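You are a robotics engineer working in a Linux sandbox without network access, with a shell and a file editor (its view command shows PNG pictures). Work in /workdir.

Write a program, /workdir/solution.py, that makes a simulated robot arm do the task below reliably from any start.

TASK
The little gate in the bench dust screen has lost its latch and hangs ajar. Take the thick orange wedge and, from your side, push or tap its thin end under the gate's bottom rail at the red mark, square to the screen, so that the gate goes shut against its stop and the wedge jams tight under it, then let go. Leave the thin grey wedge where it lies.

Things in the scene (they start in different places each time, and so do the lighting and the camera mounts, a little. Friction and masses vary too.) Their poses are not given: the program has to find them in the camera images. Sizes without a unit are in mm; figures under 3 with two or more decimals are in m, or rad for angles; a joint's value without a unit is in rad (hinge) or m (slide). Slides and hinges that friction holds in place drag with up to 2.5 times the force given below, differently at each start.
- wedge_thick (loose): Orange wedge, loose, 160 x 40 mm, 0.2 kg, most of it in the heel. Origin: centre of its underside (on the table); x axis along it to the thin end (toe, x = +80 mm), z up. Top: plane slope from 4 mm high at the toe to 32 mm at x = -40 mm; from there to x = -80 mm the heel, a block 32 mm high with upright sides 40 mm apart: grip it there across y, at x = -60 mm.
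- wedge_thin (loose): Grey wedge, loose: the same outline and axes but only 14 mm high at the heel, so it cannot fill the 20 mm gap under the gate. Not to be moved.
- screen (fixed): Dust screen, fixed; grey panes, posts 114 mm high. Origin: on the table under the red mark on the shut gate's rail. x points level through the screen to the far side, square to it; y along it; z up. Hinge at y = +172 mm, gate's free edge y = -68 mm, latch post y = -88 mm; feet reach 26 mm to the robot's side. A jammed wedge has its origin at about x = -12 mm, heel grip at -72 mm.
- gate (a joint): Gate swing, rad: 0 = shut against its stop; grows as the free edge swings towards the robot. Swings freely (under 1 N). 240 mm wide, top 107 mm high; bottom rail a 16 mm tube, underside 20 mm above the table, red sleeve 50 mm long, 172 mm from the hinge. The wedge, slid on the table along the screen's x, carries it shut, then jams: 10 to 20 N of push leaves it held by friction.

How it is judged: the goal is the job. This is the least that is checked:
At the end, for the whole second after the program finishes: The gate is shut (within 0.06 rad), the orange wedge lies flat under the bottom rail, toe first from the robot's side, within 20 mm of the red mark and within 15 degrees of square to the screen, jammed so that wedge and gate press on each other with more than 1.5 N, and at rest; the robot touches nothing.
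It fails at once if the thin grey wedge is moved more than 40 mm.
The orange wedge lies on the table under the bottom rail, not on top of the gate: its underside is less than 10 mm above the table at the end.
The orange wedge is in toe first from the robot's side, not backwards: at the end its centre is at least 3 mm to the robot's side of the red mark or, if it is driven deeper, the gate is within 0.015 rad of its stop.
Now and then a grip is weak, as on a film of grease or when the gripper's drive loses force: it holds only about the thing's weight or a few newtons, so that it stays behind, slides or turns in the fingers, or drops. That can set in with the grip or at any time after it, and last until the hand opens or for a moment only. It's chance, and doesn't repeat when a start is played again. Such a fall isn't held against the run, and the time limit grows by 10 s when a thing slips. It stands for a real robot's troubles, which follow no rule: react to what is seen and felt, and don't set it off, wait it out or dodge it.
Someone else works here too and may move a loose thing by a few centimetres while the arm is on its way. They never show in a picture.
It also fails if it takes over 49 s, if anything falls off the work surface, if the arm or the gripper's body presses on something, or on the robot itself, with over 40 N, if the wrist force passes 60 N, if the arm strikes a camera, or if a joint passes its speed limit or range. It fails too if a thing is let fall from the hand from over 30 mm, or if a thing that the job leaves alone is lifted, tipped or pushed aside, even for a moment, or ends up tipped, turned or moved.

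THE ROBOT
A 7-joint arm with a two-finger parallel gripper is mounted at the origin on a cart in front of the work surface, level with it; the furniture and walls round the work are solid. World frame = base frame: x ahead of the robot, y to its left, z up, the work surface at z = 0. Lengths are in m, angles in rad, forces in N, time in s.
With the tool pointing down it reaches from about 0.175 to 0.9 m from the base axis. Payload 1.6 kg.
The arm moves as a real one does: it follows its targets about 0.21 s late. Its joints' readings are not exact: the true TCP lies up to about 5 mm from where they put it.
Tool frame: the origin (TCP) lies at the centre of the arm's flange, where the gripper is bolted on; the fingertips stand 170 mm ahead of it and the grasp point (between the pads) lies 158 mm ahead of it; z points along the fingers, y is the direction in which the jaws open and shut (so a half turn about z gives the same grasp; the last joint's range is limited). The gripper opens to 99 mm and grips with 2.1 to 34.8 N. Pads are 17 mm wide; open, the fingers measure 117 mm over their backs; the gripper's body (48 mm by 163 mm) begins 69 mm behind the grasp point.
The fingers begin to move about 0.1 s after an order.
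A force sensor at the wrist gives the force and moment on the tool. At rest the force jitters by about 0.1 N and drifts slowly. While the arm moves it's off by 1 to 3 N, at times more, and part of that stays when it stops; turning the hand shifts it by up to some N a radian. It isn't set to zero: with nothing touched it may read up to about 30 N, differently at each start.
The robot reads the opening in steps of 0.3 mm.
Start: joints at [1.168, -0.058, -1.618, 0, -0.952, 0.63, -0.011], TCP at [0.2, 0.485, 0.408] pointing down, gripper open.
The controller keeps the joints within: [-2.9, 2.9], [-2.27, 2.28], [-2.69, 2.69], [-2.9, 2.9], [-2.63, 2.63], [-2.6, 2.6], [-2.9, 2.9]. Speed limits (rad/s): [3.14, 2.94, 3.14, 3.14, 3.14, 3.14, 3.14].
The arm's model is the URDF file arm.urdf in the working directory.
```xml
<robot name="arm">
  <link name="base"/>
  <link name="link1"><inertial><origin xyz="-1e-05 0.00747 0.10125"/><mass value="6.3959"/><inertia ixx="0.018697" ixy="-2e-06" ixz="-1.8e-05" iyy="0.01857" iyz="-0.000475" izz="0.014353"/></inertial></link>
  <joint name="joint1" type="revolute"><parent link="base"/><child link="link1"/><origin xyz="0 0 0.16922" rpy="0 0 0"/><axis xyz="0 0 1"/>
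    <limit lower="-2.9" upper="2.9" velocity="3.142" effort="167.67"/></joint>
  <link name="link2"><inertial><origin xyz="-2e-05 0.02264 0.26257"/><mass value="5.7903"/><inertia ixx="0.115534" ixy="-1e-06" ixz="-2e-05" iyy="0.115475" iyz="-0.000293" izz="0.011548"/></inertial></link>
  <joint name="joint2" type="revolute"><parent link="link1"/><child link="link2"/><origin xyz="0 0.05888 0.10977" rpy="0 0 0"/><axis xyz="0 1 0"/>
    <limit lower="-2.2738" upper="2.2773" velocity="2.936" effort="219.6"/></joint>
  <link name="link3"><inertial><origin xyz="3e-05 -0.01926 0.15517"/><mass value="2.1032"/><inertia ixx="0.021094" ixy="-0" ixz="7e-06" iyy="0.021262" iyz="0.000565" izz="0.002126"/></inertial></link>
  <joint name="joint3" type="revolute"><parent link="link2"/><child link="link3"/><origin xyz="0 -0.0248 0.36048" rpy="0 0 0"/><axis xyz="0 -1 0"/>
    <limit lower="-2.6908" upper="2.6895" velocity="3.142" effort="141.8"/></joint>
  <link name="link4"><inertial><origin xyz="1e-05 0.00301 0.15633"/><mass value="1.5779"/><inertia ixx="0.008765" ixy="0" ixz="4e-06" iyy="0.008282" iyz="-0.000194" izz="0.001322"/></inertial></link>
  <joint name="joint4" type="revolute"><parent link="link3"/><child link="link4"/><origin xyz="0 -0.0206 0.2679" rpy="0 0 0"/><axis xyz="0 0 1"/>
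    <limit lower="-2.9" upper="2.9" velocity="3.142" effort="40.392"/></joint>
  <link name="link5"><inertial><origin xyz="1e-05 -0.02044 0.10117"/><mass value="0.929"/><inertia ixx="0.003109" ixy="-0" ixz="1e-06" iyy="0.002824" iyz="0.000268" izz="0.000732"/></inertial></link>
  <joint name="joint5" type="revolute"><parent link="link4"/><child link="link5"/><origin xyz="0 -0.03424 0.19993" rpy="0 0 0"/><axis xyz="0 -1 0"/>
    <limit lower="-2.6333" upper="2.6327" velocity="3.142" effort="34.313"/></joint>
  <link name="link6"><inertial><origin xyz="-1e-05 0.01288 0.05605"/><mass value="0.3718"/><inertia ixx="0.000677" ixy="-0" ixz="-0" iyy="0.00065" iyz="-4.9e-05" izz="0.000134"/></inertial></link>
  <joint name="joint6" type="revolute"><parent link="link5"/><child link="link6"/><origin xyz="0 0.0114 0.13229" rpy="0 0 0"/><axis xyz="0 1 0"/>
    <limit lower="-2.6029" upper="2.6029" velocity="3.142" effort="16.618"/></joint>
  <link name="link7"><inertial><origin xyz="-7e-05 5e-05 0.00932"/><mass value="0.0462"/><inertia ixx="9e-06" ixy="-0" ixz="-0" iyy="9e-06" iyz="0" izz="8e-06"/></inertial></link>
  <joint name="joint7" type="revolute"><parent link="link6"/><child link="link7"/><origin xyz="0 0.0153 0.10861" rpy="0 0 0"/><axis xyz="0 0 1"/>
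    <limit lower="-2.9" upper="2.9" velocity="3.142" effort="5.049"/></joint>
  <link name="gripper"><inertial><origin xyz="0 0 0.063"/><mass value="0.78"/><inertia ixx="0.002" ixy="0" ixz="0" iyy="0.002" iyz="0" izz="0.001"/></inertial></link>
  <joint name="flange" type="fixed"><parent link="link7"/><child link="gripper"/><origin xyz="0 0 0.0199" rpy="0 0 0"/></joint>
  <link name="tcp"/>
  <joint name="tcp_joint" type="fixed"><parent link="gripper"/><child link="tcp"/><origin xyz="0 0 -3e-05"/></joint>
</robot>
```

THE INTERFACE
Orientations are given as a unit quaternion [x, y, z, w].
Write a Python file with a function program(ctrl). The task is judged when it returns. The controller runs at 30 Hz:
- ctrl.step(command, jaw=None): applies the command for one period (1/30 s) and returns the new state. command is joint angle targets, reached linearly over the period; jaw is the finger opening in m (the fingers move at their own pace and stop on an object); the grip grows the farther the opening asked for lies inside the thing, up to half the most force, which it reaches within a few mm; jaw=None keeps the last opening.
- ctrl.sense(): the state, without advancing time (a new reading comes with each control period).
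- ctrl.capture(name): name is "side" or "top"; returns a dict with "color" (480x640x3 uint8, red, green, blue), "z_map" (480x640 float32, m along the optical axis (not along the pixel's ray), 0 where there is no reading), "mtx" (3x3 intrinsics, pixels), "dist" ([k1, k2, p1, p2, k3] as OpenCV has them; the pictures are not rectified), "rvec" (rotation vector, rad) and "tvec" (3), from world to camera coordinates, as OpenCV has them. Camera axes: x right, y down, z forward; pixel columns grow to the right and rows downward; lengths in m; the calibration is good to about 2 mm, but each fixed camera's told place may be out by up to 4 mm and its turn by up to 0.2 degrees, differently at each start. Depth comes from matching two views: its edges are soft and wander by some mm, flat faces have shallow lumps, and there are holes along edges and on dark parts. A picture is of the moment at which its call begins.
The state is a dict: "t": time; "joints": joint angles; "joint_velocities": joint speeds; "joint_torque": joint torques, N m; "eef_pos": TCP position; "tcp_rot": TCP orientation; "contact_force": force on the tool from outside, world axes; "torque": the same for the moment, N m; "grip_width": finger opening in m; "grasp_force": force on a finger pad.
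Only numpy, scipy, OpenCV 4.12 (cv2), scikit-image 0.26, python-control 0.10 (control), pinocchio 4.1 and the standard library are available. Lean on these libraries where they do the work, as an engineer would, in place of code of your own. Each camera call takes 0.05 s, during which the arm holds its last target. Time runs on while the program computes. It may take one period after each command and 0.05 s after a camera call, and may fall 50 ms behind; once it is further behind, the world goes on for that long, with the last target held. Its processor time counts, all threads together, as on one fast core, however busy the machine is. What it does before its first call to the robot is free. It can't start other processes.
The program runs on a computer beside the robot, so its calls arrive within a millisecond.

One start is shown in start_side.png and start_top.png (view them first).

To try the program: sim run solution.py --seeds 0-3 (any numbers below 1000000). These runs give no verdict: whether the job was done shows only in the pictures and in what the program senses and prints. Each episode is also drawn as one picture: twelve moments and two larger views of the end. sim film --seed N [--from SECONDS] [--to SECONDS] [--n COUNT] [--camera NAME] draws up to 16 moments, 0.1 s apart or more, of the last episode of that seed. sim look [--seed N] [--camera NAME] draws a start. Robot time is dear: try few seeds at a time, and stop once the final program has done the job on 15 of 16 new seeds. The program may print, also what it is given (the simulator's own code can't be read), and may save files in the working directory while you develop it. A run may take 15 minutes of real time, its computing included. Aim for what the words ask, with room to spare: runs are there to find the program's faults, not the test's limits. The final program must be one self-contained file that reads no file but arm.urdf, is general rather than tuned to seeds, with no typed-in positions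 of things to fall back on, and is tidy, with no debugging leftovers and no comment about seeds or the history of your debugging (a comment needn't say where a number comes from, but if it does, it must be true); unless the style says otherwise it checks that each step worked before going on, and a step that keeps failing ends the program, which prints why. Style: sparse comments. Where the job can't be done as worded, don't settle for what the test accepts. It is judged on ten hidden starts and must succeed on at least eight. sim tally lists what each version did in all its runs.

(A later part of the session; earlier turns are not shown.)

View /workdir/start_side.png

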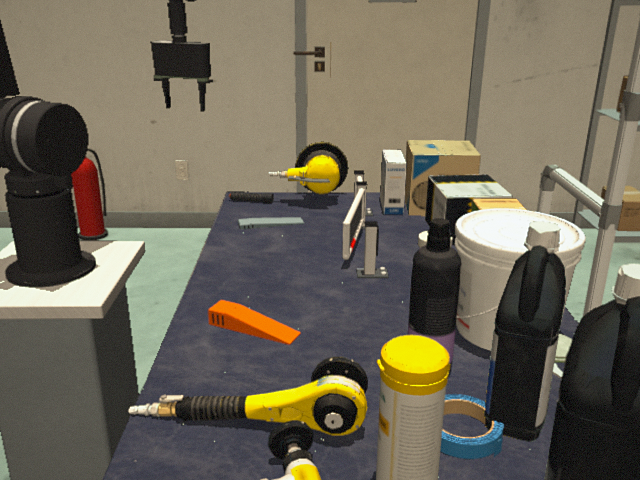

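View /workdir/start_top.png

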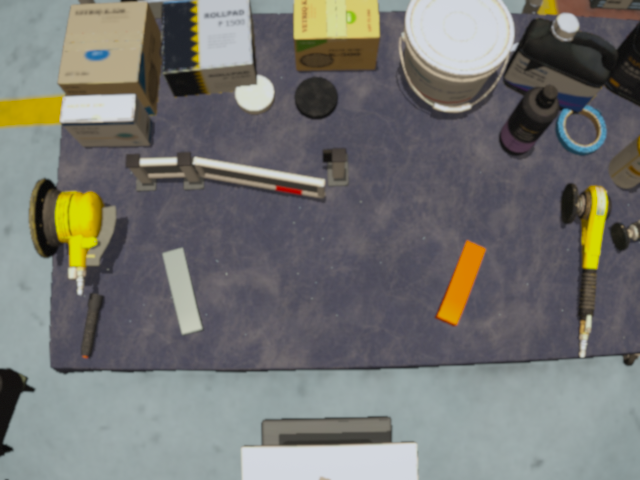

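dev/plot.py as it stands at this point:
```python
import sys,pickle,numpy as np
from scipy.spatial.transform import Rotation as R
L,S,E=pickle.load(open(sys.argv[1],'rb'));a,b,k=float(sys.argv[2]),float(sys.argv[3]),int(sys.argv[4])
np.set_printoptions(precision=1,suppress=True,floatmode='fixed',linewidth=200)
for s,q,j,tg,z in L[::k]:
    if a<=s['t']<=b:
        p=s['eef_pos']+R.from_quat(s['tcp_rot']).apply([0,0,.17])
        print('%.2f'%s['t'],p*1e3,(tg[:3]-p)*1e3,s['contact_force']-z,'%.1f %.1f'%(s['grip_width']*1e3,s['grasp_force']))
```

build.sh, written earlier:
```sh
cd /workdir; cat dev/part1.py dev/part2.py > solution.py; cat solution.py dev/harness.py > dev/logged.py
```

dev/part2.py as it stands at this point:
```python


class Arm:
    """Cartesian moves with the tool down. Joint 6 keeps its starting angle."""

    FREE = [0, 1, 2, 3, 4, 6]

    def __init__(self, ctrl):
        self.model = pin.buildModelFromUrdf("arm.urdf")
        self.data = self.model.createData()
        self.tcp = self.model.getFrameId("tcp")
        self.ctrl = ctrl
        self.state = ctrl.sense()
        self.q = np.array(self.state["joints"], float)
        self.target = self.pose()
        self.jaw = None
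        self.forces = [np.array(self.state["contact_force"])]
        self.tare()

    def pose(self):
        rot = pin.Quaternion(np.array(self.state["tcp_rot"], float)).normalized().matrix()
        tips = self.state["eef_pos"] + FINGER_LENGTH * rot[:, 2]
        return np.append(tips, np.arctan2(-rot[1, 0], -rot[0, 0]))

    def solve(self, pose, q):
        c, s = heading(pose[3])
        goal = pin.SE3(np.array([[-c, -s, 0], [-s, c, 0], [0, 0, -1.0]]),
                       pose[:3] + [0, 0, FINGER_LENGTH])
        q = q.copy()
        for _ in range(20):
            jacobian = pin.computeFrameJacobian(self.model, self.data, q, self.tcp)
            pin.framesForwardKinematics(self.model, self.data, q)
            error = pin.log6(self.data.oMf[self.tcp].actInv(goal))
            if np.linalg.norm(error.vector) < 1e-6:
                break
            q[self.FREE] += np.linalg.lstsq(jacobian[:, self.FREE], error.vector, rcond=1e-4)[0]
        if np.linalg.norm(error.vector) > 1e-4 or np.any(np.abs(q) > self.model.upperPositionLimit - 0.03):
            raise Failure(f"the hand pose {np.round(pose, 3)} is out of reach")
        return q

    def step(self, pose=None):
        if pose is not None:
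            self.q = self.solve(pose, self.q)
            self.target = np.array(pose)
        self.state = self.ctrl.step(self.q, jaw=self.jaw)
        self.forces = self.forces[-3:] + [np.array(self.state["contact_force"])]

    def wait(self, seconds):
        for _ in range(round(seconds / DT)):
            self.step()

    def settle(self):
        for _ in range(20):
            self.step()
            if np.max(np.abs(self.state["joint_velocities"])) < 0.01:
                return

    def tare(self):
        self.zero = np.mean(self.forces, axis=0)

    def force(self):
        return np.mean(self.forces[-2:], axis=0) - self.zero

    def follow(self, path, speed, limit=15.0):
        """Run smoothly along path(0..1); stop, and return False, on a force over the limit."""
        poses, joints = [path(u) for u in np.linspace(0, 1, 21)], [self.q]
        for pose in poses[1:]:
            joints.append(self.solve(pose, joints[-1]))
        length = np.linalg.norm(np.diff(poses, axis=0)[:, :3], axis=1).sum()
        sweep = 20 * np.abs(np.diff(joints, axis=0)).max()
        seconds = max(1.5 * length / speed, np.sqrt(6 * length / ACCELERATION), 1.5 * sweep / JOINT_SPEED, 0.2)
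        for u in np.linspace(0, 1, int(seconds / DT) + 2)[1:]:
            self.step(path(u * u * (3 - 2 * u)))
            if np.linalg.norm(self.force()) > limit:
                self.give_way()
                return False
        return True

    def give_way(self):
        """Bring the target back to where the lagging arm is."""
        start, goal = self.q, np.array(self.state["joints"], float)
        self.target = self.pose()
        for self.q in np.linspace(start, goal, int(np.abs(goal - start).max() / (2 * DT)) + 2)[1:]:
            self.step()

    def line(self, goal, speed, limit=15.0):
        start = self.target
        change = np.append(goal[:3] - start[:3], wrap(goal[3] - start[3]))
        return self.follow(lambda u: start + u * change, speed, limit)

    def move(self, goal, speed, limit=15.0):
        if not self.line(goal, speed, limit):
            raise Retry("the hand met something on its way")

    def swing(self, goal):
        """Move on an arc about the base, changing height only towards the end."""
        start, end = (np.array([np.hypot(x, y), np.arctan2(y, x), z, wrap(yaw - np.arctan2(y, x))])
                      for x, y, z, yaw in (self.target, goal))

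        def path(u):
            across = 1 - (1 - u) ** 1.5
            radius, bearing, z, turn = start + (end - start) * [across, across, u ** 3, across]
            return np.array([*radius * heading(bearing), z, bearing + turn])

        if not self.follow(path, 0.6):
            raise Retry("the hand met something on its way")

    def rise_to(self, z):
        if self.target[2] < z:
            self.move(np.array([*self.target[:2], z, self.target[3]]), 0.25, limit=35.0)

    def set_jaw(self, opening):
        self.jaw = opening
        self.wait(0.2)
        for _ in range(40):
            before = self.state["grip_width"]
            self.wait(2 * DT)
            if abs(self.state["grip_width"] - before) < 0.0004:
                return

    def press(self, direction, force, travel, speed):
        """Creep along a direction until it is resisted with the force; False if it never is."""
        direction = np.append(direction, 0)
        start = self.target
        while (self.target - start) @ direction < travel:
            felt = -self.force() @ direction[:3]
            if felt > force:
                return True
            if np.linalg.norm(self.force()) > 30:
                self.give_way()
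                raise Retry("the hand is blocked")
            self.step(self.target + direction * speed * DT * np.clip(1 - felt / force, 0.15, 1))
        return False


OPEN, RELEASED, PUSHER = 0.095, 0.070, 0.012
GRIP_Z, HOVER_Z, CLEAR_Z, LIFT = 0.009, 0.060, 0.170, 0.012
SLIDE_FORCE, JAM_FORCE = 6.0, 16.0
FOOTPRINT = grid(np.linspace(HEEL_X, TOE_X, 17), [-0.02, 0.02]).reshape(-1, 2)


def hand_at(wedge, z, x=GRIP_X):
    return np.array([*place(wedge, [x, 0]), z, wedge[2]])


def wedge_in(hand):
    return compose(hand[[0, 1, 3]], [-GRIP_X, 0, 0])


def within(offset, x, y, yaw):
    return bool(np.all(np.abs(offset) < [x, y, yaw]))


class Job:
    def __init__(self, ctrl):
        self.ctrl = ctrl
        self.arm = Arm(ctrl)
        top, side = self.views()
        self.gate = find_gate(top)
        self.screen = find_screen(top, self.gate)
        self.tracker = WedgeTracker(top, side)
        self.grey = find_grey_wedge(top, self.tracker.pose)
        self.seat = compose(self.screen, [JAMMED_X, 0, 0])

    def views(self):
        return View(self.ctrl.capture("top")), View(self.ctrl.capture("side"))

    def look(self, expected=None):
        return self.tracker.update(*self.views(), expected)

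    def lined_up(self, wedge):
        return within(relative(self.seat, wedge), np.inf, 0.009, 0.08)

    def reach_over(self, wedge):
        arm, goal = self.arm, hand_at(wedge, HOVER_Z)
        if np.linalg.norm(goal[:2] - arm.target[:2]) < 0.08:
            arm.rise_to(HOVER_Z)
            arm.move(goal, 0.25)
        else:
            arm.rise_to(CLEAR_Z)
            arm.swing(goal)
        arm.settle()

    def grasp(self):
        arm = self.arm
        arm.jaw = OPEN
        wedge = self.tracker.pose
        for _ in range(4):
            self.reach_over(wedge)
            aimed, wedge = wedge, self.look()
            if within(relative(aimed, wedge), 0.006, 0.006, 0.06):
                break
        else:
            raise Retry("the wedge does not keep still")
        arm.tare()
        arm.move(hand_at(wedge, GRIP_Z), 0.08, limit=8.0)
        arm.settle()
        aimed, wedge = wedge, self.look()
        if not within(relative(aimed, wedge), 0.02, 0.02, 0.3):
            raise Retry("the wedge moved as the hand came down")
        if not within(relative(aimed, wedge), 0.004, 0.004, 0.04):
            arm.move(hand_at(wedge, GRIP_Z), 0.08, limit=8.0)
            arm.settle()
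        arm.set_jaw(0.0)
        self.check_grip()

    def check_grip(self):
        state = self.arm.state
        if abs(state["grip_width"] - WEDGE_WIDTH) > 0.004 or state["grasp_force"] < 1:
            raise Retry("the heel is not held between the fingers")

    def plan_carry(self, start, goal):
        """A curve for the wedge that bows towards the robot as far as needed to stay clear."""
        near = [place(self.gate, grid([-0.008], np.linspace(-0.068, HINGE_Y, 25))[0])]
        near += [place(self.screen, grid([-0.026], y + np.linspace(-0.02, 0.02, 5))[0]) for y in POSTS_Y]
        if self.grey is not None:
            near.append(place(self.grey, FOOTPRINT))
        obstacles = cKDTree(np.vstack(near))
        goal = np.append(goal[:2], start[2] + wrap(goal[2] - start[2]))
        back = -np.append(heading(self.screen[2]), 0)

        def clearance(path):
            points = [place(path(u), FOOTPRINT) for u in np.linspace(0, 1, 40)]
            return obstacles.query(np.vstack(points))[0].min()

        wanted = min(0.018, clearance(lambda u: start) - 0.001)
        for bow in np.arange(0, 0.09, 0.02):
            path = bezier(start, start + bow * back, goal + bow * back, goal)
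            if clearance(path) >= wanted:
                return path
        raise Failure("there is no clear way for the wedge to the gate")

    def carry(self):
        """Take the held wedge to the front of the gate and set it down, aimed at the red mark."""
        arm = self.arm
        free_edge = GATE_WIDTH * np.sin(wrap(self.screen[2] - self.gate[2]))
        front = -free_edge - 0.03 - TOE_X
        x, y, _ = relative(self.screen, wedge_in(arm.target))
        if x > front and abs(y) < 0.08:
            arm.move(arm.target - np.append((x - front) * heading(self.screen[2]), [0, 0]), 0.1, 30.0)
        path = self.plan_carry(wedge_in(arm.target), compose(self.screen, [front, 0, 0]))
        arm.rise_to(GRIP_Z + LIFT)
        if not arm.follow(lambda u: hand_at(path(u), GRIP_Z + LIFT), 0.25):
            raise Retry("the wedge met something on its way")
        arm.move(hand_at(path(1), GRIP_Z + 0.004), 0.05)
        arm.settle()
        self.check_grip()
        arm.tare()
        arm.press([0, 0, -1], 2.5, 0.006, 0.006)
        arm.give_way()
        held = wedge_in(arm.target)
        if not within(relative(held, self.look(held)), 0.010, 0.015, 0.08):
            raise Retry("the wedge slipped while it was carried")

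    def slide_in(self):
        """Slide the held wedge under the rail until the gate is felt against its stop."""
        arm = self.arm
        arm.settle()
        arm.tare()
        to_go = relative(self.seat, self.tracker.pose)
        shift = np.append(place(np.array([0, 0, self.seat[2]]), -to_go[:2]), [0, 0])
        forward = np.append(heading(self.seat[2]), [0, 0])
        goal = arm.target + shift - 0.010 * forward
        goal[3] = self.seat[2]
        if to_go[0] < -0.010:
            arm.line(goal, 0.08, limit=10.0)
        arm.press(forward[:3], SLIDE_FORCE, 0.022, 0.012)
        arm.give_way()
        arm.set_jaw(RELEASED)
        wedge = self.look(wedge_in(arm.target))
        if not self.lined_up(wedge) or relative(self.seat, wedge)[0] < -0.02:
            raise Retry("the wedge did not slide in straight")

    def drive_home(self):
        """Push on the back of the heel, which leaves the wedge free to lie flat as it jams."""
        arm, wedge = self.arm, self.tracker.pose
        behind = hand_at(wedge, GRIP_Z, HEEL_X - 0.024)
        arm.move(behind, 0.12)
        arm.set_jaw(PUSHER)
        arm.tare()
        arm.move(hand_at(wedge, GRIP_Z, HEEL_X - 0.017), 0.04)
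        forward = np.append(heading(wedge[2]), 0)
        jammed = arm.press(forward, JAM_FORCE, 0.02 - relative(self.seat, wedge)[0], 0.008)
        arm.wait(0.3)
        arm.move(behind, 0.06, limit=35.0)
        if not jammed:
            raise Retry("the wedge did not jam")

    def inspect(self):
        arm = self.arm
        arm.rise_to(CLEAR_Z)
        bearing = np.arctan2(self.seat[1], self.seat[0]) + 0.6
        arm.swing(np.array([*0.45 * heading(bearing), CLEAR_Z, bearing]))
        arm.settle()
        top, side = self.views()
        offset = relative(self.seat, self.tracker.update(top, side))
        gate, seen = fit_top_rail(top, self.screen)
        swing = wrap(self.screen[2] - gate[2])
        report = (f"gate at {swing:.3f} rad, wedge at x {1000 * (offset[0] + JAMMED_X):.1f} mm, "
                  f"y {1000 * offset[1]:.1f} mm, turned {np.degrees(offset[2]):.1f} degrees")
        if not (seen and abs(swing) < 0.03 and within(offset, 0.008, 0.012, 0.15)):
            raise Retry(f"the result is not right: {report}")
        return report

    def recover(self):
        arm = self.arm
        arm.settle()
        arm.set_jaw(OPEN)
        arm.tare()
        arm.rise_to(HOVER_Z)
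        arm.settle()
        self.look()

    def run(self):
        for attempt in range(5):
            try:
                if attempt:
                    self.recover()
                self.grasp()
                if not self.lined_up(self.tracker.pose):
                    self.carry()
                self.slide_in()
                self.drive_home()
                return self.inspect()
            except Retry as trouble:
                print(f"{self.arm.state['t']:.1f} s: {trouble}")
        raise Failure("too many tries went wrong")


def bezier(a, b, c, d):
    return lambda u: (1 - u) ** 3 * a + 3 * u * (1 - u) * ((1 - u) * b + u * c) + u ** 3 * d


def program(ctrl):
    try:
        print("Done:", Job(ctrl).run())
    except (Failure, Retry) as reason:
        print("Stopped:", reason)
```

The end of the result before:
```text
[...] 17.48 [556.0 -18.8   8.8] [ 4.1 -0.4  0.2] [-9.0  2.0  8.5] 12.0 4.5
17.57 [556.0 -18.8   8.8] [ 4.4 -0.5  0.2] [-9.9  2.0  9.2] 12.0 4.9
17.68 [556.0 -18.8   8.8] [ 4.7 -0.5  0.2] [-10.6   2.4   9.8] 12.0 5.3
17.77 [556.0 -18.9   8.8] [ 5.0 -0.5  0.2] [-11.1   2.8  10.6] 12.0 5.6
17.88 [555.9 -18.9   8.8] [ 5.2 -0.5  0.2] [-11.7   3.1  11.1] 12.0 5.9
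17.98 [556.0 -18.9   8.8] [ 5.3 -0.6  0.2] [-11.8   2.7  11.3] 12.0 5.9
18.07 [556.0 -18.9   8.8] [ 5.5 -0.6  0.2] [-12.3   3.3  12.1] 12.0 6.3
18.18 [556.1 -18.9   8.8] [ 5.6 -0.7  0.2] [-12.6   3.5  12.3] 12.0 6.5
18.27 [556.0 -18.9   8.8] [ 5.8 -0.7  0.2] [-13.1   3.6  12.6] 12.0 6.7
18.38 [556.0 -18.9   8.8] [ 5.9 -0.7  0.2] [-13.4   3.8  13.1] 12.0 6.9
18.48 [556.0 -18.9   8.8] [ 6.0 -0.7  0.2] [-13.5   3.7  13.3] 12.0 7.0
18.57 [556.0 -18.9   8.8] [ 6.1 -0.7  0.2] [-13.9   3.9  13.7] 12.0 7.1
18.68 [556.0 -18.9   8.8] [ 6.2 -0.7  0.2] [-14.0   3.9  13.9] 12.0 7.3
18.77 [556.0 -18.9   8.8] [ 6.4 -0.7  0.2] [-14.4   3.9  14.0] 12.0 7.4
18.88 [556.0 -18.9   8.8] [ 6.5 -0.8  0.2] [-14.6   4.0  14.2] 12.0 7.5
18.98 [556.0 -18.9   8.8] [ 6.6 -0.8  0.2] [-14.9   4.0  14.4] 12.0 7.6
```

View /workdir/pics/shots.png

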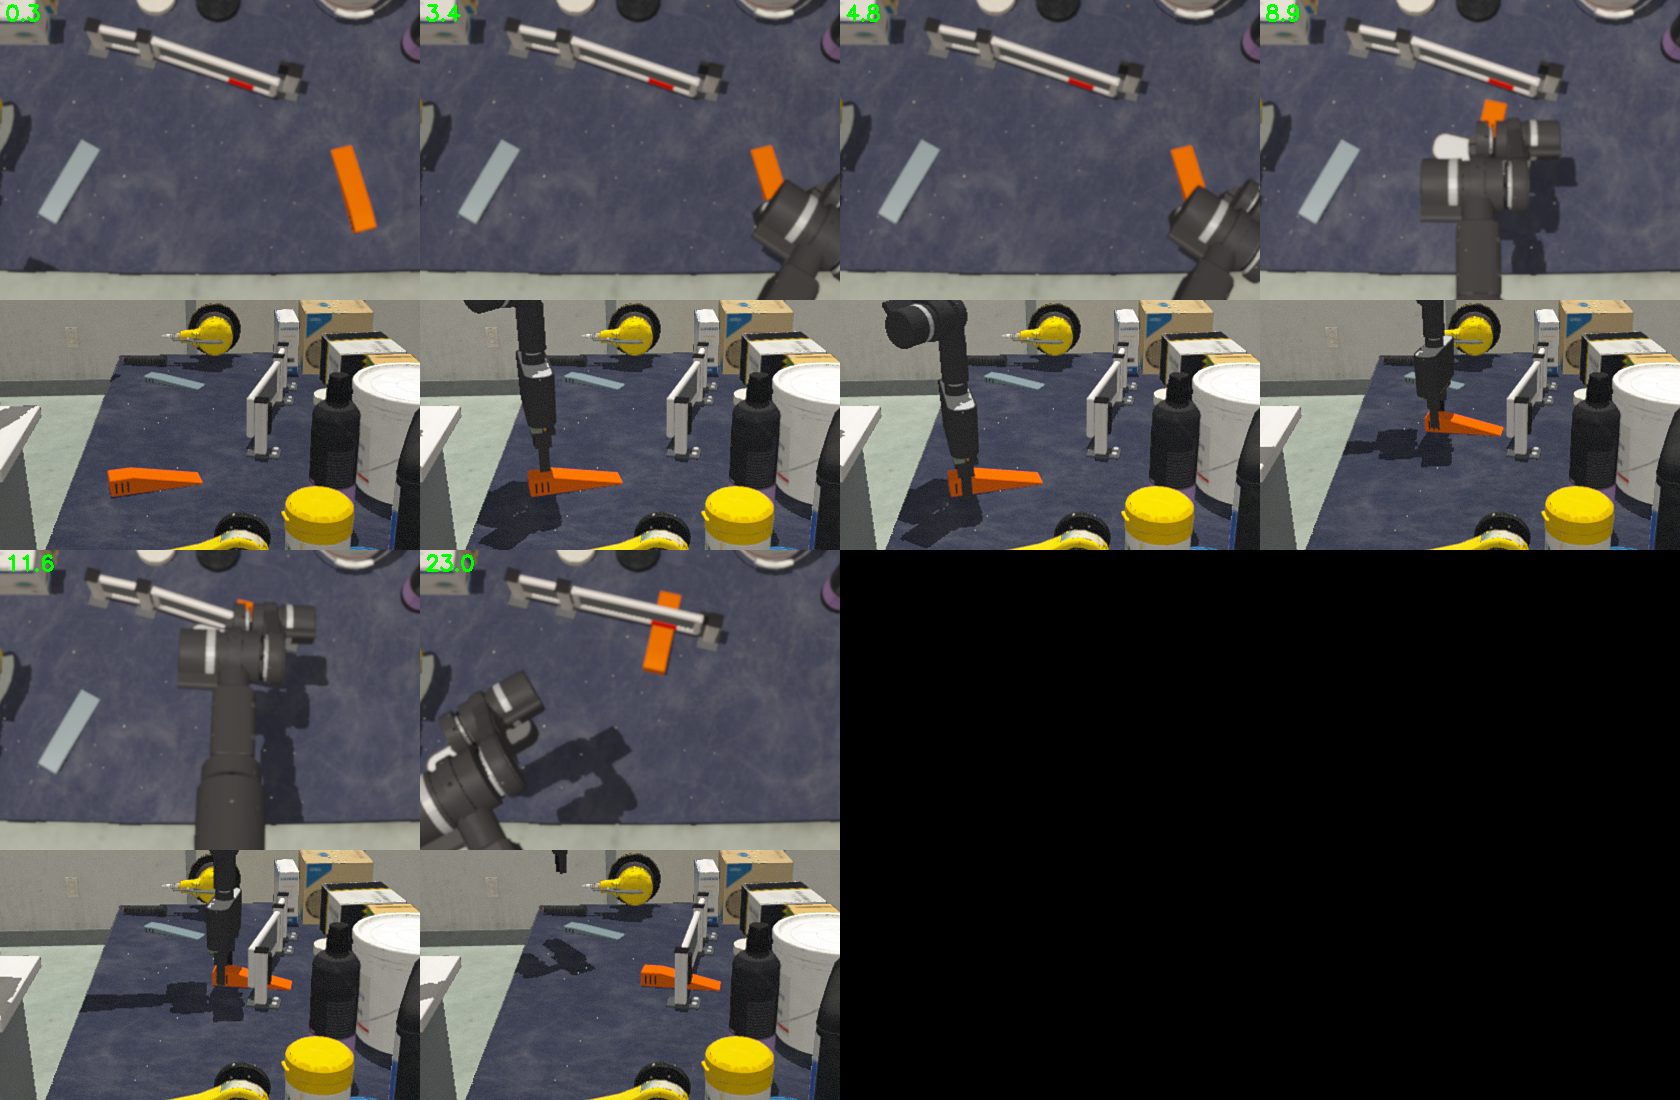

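```bash
cd /workdir; python3 - <<'E'
s=open('dev/part2.py').read()
s=s.replace('''        self.jaw = None
''','''        self.jaw = None
        self.z_range = None
''')
s=s.replace('''        if pose is not None:
            self.q = self.solve(pose, self.q)
            self.target = np.array(pose)
''','''        if pose is not None:
            pose = np.array(pose)
            if self.z_range:
                pose[2] = np.clip(self.target[2] + Z_YIELD * self.force()[2] * DT, *self.z_range)
            self.q = self.solve(pose, self.q)
            self.target = pose
''')
s=s.replace('''    def wait(self''','''    @contextmanager
    def floating(self, up):
        """Let the hand's height yield to vertical force, so that a push stays level."""
        self.z_range = (self.target[2] - 0.001, self.target[2] + up)
        try:
            yield
        finally:
            self.z_range = None

    def wait(self''')
s=s.replace("np.clip(1 - felt / force, 0.15, 1)","np.clip(1 - felt / force, 0.25, 1)")
s=s.replace('''        if to_go[0] < -0.010:
            arm.line(goal, 0.08, limit=10.0)
        arm.press(forward[:3], SLIDE_FORCE, 0.022, 0.012)
''','''        with arm.floating(0.003):
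            if to_go[0] < -0.010:
                arm.line(goal, 0.08, limit=14.0)
            arm.press(forward[:3], SLIDE_FORCE, 0.022, 0.015)
''')
s=s.replace('''        jammed = arm.press(forward, JAM_FORCE, 0.02 - relative(self.seat, wedge)[0], 0.008)
        arm.wait(0.3)
''','''        with arm.floating(0.010):
            jammed = arm.press(forward, JAM_FORCE, 0.03 - relative(self.seat, wedge)[0], 0.012)
        arm.wait(0.3)
''')
s=s.replace("6.0, 16.0","8.0, 16.0")
open('dev/part2.py','w').write(s)
E
sed -i 's/^import cv2/from contextlib import contextmanager\n\nimport cv2/; s/^JOINT_SPEED.*/&\nZ_YIELD = 0.0004  # m\/s per N/' dev/part1.py
cat > dev/pull.py <<'E'
def after(job):
    arm=job.arm
    print('pull test from',arm.state['t'])
    job.grasp()
    arm.wait(.2)
    arm.zero=np.array([l[0]['contact_force'] for l in LOG if l[0]['grip_width']>.09][-1])
    n=len(LOG);d=np.append(heading(job.seat[2]),0)
    with arm.floating(0.003): arm.press(-d,25,0.016,0.005)
    F=np.array([l[0]['contact_force']-arm.zero for l in LOG[n:]])
    print('pull',np.round(F@d,1)[::5],'\n fz',np.round(F[::5,2],1))
E
echo 'cat dev/logged.py dev/pull.py > dev/pulled.py' >> dev/build.sh
sh dev/build.sh; sim run dev/pulled.py --seeds 0;python3 dev/plot.py data/log_214697.pkl 8 17.5 3
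```

```text
seed 0: ran (29.31 s, 0.34 s of it while the program computed)
  peaks (forces smoothed over 0.04 s; joint_speed as a share of its limit): {'wrist_N': 17.6, 'joint_speed': 0.43}
  printed:
       look 2.9 seat [-151.4 -244.2   27.1] hand [-0.6 -0.1  0.3]
       look 4.3 seat [-151.6 -244.1   26.9] hand [-0.2  0.3 -0.2]
       look 8.3 seat [-120.1    1.4    1.1] hand [2.9 1.4 1.1]
       look 12.3 seat [-1.2 -0.6  0.9] hand [1.1 0.5 0.9]
    Done: gate at -0.003 rad, wedge at x -12.1 mm, y -0.6 mm, turned 1.4 degrees
    pull test from 19.85
       look 21.7 seat [-1.3 -1.8  2.4] hand [-1.8 -2.2  0.9]
       look 23.1 seat [-1.1 -1.1  1.7] hand [ 0.   0.6 -0.7]
    pull [-2.8 -2.4 -0.2  1.9  3.5  4.7  5.7  6.4  7.   7.4  7.7  7.5  7.1  6.8
      6.5  6.3  5.8  5.4  5.2  5.   4.6  4.3  4.3  3.9] 
     fz [ 3.6  3.7  0.7 -2.  -3.4 -4.  -4.1 -3.5 -3.1 -2.7 -2.3 -1.9 -1.2 -0.6
     -0.6 -0.1  0.2  0.2  0.6  1.1  2.3  4.7  4.9  4.9]
    /workdir/data/log_214697.pkl [(0.0, 'grasp'), (4.9, 'carry'), (8.3, 'slide_in'), (12.3, 'drive_home'), (17.4, 'inspect'), (19.9, 'grasp')] [ 0.661 -0.04  -0.237]
seed 0 drawn, picture: /workdir/pics/film_11_0.png
1 run
8.09 [471.3   5.6   9.9] [ 0.0  0.0 -1.0] [0.0 0.2 0.4] 39.9 17.3
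8.19 [471.4   5.6   9.4] [-0.0  0.0 -1.0] [0.0 0.1 0.4] 39.9 17.3
8.29 [471.5   5.6   9.0] [-0.1  0.1 -1.1] [-0.5 -0.9  3.7] 39.9 17.3
8.55 [471.5   5.6   9.0] [ 0.1 -0.1  0.1] [-0.8  0.1  2.2] 39.9 17.3
8.65 [471.5   5.6   9.0] [ 1.3 -0.3  0.2] [-0.6 -0.0  2.2] 39.9 17.3
8.75 [471.5   5.6   9.0] [ 3.7 -1.0  0.2] [-2.2  0.3  2.3] 39.9 17.3
8.85 [471.7   5.5   9.0] [ 7.2 -1.9  0.3] [-4.7  1.5  3.4] 39.9 17.3
8.95 [474.8   5.0   9.0] [ 8.8 -2.5  0.4] [-2.9  0.8 -0.4] 39.9 17.3
9.05 [479.5   3.9   9.0] [ 9.6 -2.8  0.4] [-1.1  0.5 -2.4] 39.9 17.3
9.15 [484.4   2.5   9.0] [11.1 -3.0  0.3] [-0.2  1.0 -2.6] 39.9 17.3
9.25 [490.1   0.9   9.0] [12.2 -3.2  0.1] [-0.0  0.8 -3.3] 39.9 17.3
9.35 [496.4  -0.7   9.1] [13.1 -3.4 -0.0] [ 0.5  0.8 -3.8] 39.9 17.3
9.45 [503.4  -2.5   9.0] [13.7 -3.5 -0.2] [ 0.0  0.9 -3.1] 39.9 17.3
9.55 [510.9  -4.3   9.0] [14.0 -3.7 -0.2] [ 0.2  0.8 -3.7] 39.9 17.3
9.65 [518.2  -6.3   8.9] [14.4 -3.7 -0.3] [-0.1  0.2 -2.1] 39.9 17.3
9.75 [525.2  -8.1   8.9] [15.0 -3.8 -0.3] [-1.9  0.8 -0.4] 39.9 17.3
9.85 [532.9 -10.0   8.8] [14.5 -3.7 -0.3] [-2.2  1.4  1.2] 39.9 17.3
9.95 [540.3 -11.9   8.8] [14.0 -3.6 -0.2] [-2.5  1.6  0.4] 39.9 17.3
10.05 [547.4 -13.7   8.8] [13.2 -3.4 -0.2] [-3.2  2.4  2.1] 39.9 17.3
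10.15 [554.1 -15.4   8.8] [12.0 -3.1 -0.1] [-2.9  2.4  2.2] 39.9 17.3
10.25 [560.3 -17.0   8.7] [10.5 -2.7  0.0] [-3.6  1.8  2.1] 39.9 17.3
10.35 [565.7 -18.4   8.7] [ 8.8 -2.3  0.1] [-3.1  1.0  2.1] 39.9 17.3
10.45 [568.9 -19.4   8.7] [ 8.0 -1.9  0.2] [-7.6  3.4  7.3] 39.9 17.3
10.55 [572.4 -20.3   8.7] [ 5.7 -1.3  0.5] [-5.0  1.3  4.1] 39.9 17.3
10.65 [574.8 -20.9   8.7] [ 3.7 -0.7  0.6] [-4.6  1.1  3.1] 39.9 17.3
10.75 [576.4 -21.3   8.8] [ 2.7 -0.5  0.7] [-4.2  0.8  1.2] 39.9 17.3
10.85 [577.9 -21.6   8.8] [ 2.0 -0.4  0.7] [-2.5  0.2 -2.6] 39.9 17.3
10.95 [578.9 -21.8   8.8] [ 2.0 -0.5  0.6] [-1.0 -0.1 -5.1] 39.9 17.3
11.05 [580.1 -22.1   8.8] [ 2.2 -0.5  0.3] [-0.6 -0.1 -6.0] 39.9 17.3
11.15 [581.2 -22.3   8.9] [ 2.4 -0.6  0.1] [-1.3 -0.1 -6.4] 39.9 17.3
11.25 [582.6 -22.6   8.9] [ 2.2 -0.6 -0.2] [-1.0 -0.1 -6.0] 39.9 17.3
11.35 [584.0 -22.9   8.8] [ 2.0 -0.6 -0.4] [-1.2  0.1 -5.5] 39.9 17.3
11.45 [585.0 -23.1   8.7] [ 2.3 -0.7 -0.5] [-1.8  0.6 -3.9] 39.9 17.3
11.55 [586.0 -23.4   8.7] [ 2.3 -0.7 -0.7] [-2.5  1.3 -1.6] 39.9 17.3
11.65 [587.0 -23.6   8.7] [ 2.3 -0.7 -0.7] [-3.7  1.7  1.2] 39.9 17.3
11.75 [587.3 -23.7   8.7] [ 2.6 -0.7 -0.6] [-6.3  3.5  4.6] 39.9 17.3
11.85 [587.3 -23.7   8.7] [ 2.9 -0.8 -0.4] [-7.7  3.9  5.8] 39.9 17.3
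11.95 [587.3 -23.7   8.7] [0.0 0.0 0.0] [-6.8  3.8  4.0] 39.9 17.3
12.05 [590.0 -23.9   9.0] [-2.7  0.2 -0.3] [ 1.0  0.9 -2.4] 49.1 0.0
12.15 [589.7 -23.9   9.1] [-2.4  0.3 -0.4] [ 0.7  0.7 -2.1] 66.6 0.0
12.25 [589.2 -23.9   9.2] [-1.9  0.2 -0.5] [ 0.5  1.0 -2.0] 69.7 0.0
12.35 [588.5 -23.9   9.1] [-1.2  0.2 -0.4] [ 0.5  1.0 -2.0] 70.0 0.0
12.55 [587.5 -23.8   8.8] [-4.0  1.0 -0.0] [ 0.6  1.0 -1.7] 70.0 0.0
12.65 [585.6 -23.7   8.3] [-11.2   2.8   0.5] [ 1.0  0.8 -1.8] 70.0 0.0
12.75 [580.1 -22.8   8.1] [-17.0   4.3   0.8] [ 0.1  0.4 -1.5] 70.0 0.0
12.85 [571.4 -20.7   8.4] [-18.5   4.5   0.5] [ 0.1  0.7 -1.8] 70.0 0.0
12.95 [561.7 -18.4   9.2] [-14.7   3.4  -0.2] [ 0.4  0.1 -1.5] 70.0 0.0
13.05 [553.8 -16.4  10.0] [-7.2  1.6 -1.0] [ 0.4  0.4 -1.8] 70.0 0.0
13.15 [549.7 -15.5  10.3] [-3.1  0.6 -1.3] [ 0.7  0.6 -2.0] 60.8 0.0
13.25 [548.2 -15.2   9.8] [-1.6  0.3 -0.8] [ 0.5  0.7 -2.0] 36.5 0.0
13.35 [547.3 -15.0   9.0] [-0.7  0.1  0.0] [ 0.5  0.5 -1.8] 16.0 0.0
13.45 [546.7 -15.0   8.6] [-0.2  0.1  0.4] [ 0.1  1.0 -1.7] 12.6 0.0
13.55 [546.6 -15.0   8.5] [-0.0  0.1  0.5] [ 0.2  0.9 -2.0] 12.0 0.0
13.65 [546.5 -14.9   8.7] [ 1.1 -0.2  0.3] [ 0.0 -0.2 -0.1] 12.0 0.0
13.75 [546.7 -14.9   8.8] [ 4.6 -1.1  0.2] [-0.1 -0.2 -0.0] 12.0 0.0
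13.85 [548.9 -15.0   9.2] [ 4.5 -1.4 -0.2] [-0.1 -0.1  0.3] 12.0 0.0
13.95 [551.8 -15.3   9.3] [ 2.8 -1.4 -0.3] [-0.4 -0.1  0.2] 12.0 0.0
14.05 [553.3 -15.9   8.8] [ 2.5 -1.1  0.2] [ 0.1  0.2 -0.1] 12.0 0.0
14.15 [554.4 -16.4   8.7] [ 2.5 -0.9  0.3] [ 0.1  0.3 -0.1] 12.0 0.0
14.25 [555.7 -16.8   8.9] [ 2.4 -0.7  0.1] [ 0.3 -0.2  0.0] 12.0 0.0
14.35 [556.5 -17.1   9.0] [ 2.8 -0.6  0.0] [-1.6  1.4  1.7] 12.0 1.1
14.45 [556.5 -17.1   8.9] [ 3.7 -0.8  0.2] [-4.7  2.7  4.7] 12.0 2.7
14.55 [556.5 -17.2   8.9] [ 4.5 -1.0  0.4] [-7.1  3.4  7.2] 12.0 4.0
14.65 [556.5 -17.1   8.9] [ 5.1 -1.1  0.7] [-8.7  3.9  8.1] 12.0 4.8
14.75 [556.6 -17.2   8.9] [ 5.5 -1.2  1.0] [-9.5  3.7  7.8] 12.0 5.2
14.85 [556.6 -17.3   9.0] [ 5.9 -1.2  1.2] [-9.9  4.2  7.2] 12.0 5.4
14.95 [556.6 -17.3   9.0] [ 6.2 -1.2  1.5] [-10.0   4.3   6.2] 12.0 5.6
15.05 [556.7 -17.3   9.0] [ 6.6 -1.3  1.7] [-10.3   4.6   5.6] 12.0 5.7
15.15 [556.6 -17.3   9.0] [ 7.0 -1.4  2.0] [-10.8   4.4   4.6] 12.0 5.8
15.25 [556.7 -17.4   9.1] [ 7.3 -1.4  2.1] [-10.7   5.0   4.2] 12.0 5.9
15.35 [556.7 -17.4   9.1] [ 7.6 -1.5  2.3] [-11.0   5.0   3.8] 12.0 6.1
15.45 [556.7 -17.4   9.1] [ 7.9 -1.5  2.4] [-11.1   5.2   3.3] 12.0 6.2
15.55 [556.7 -17.4   9.1] [ 8.2 -1.6  2.5] [-11.6   5.1   2.9] 12.0 6.3
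15.65 [556.7 -17.4   9.1] [ 8.5 -1.6  2.7] [-11.4   4.5   2.4] 12.0 6.4
15.75 [556.8 -17.5   9.1] [ 8.7 -1.6  2.7] [-11.8   5.4   2.5] 12.0 6.6
15.85 [556.7 -17.4   9.1] [ 9.0 -1.7  2.8] [-12.3   5.8   2.6] 12.0 6.8
15.95 [556.7 -17.5   9.2] [ 9.3 -1.8  2.9] [-12.7   6.0   2.5] 12.0 7.0
16.05 [556.7 -17.5   9.1] [ 9.6 -1.8  3.1] [-13.1   6.0   2.4] 12.0 7.2
16.15 [556.7 -17.5   9.1] [ 9.9 -1.8  3.1] [-13.4   6.1   2.4] 12.0 7.4
16.25 [556.7 -17.5   9.1] [10.2 -1.9  3.2] [-13.7   6.2   2.5] 12.0 7.6
16.35 [556.7 -17.5   9.2] [10.5 -2.0  3.3] [-14.2   6.4   2.6] 12.0 7.8
16.45 [556.8 -17.6   9.2] [10.7 -2.0  3.4] [-14.6   6.5   2.5] 12.0 7.9
16.55 [556.8 -17.6   9.2] [11.0 -2.1  3.4] [-14.9   6.8   2.5] 12.0 8.1
16.65 [556.8 -17.6   9.2] [11.1 -2.1  3.5] [-15.2   6.8   2.6] 12.0 8.3
16.75 [556.8 -17.6   9.2] [11.1 -2.1  3.5] [-15.6   7.1   2.7] 12.0 8.5
16.85 [556.8 -17.6   9.2] [11.1 -2.1  3.5] [-15.6   7.1   2.7] 12.0 8.5
16.95 [556.8 -17.6   9.2] [10.3 -1.9  3.3] [-15.6   6.9   2.7] 12.0 8.5
17.05 [556.8 -17.5   9.2] [ 6.7 -1.1  2.8] [-14.1   6.8   2.2] 12.0 7.9
17.15 [556.8 -17.6   9.2] [1.4 0.1 1.8] [-11.2   6.6   1.9] 12.0 6.2
17.25 [556.8 -17.5   9.2] [-4.2  1.3  0.9] [-4.8  3.0 -2.3] 12.0 2.7
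17.35 [556.6 -17.8   9.7] [-8.3  2.5 -0.4] [ 0.5 -0.5 -0.4] 12.0 0.0
17.45 [553.7 -17.1  10.5] [-7.1  2.2 -1.5] [ 0.0 -0.5 -0.4] 12.0 0.0
```

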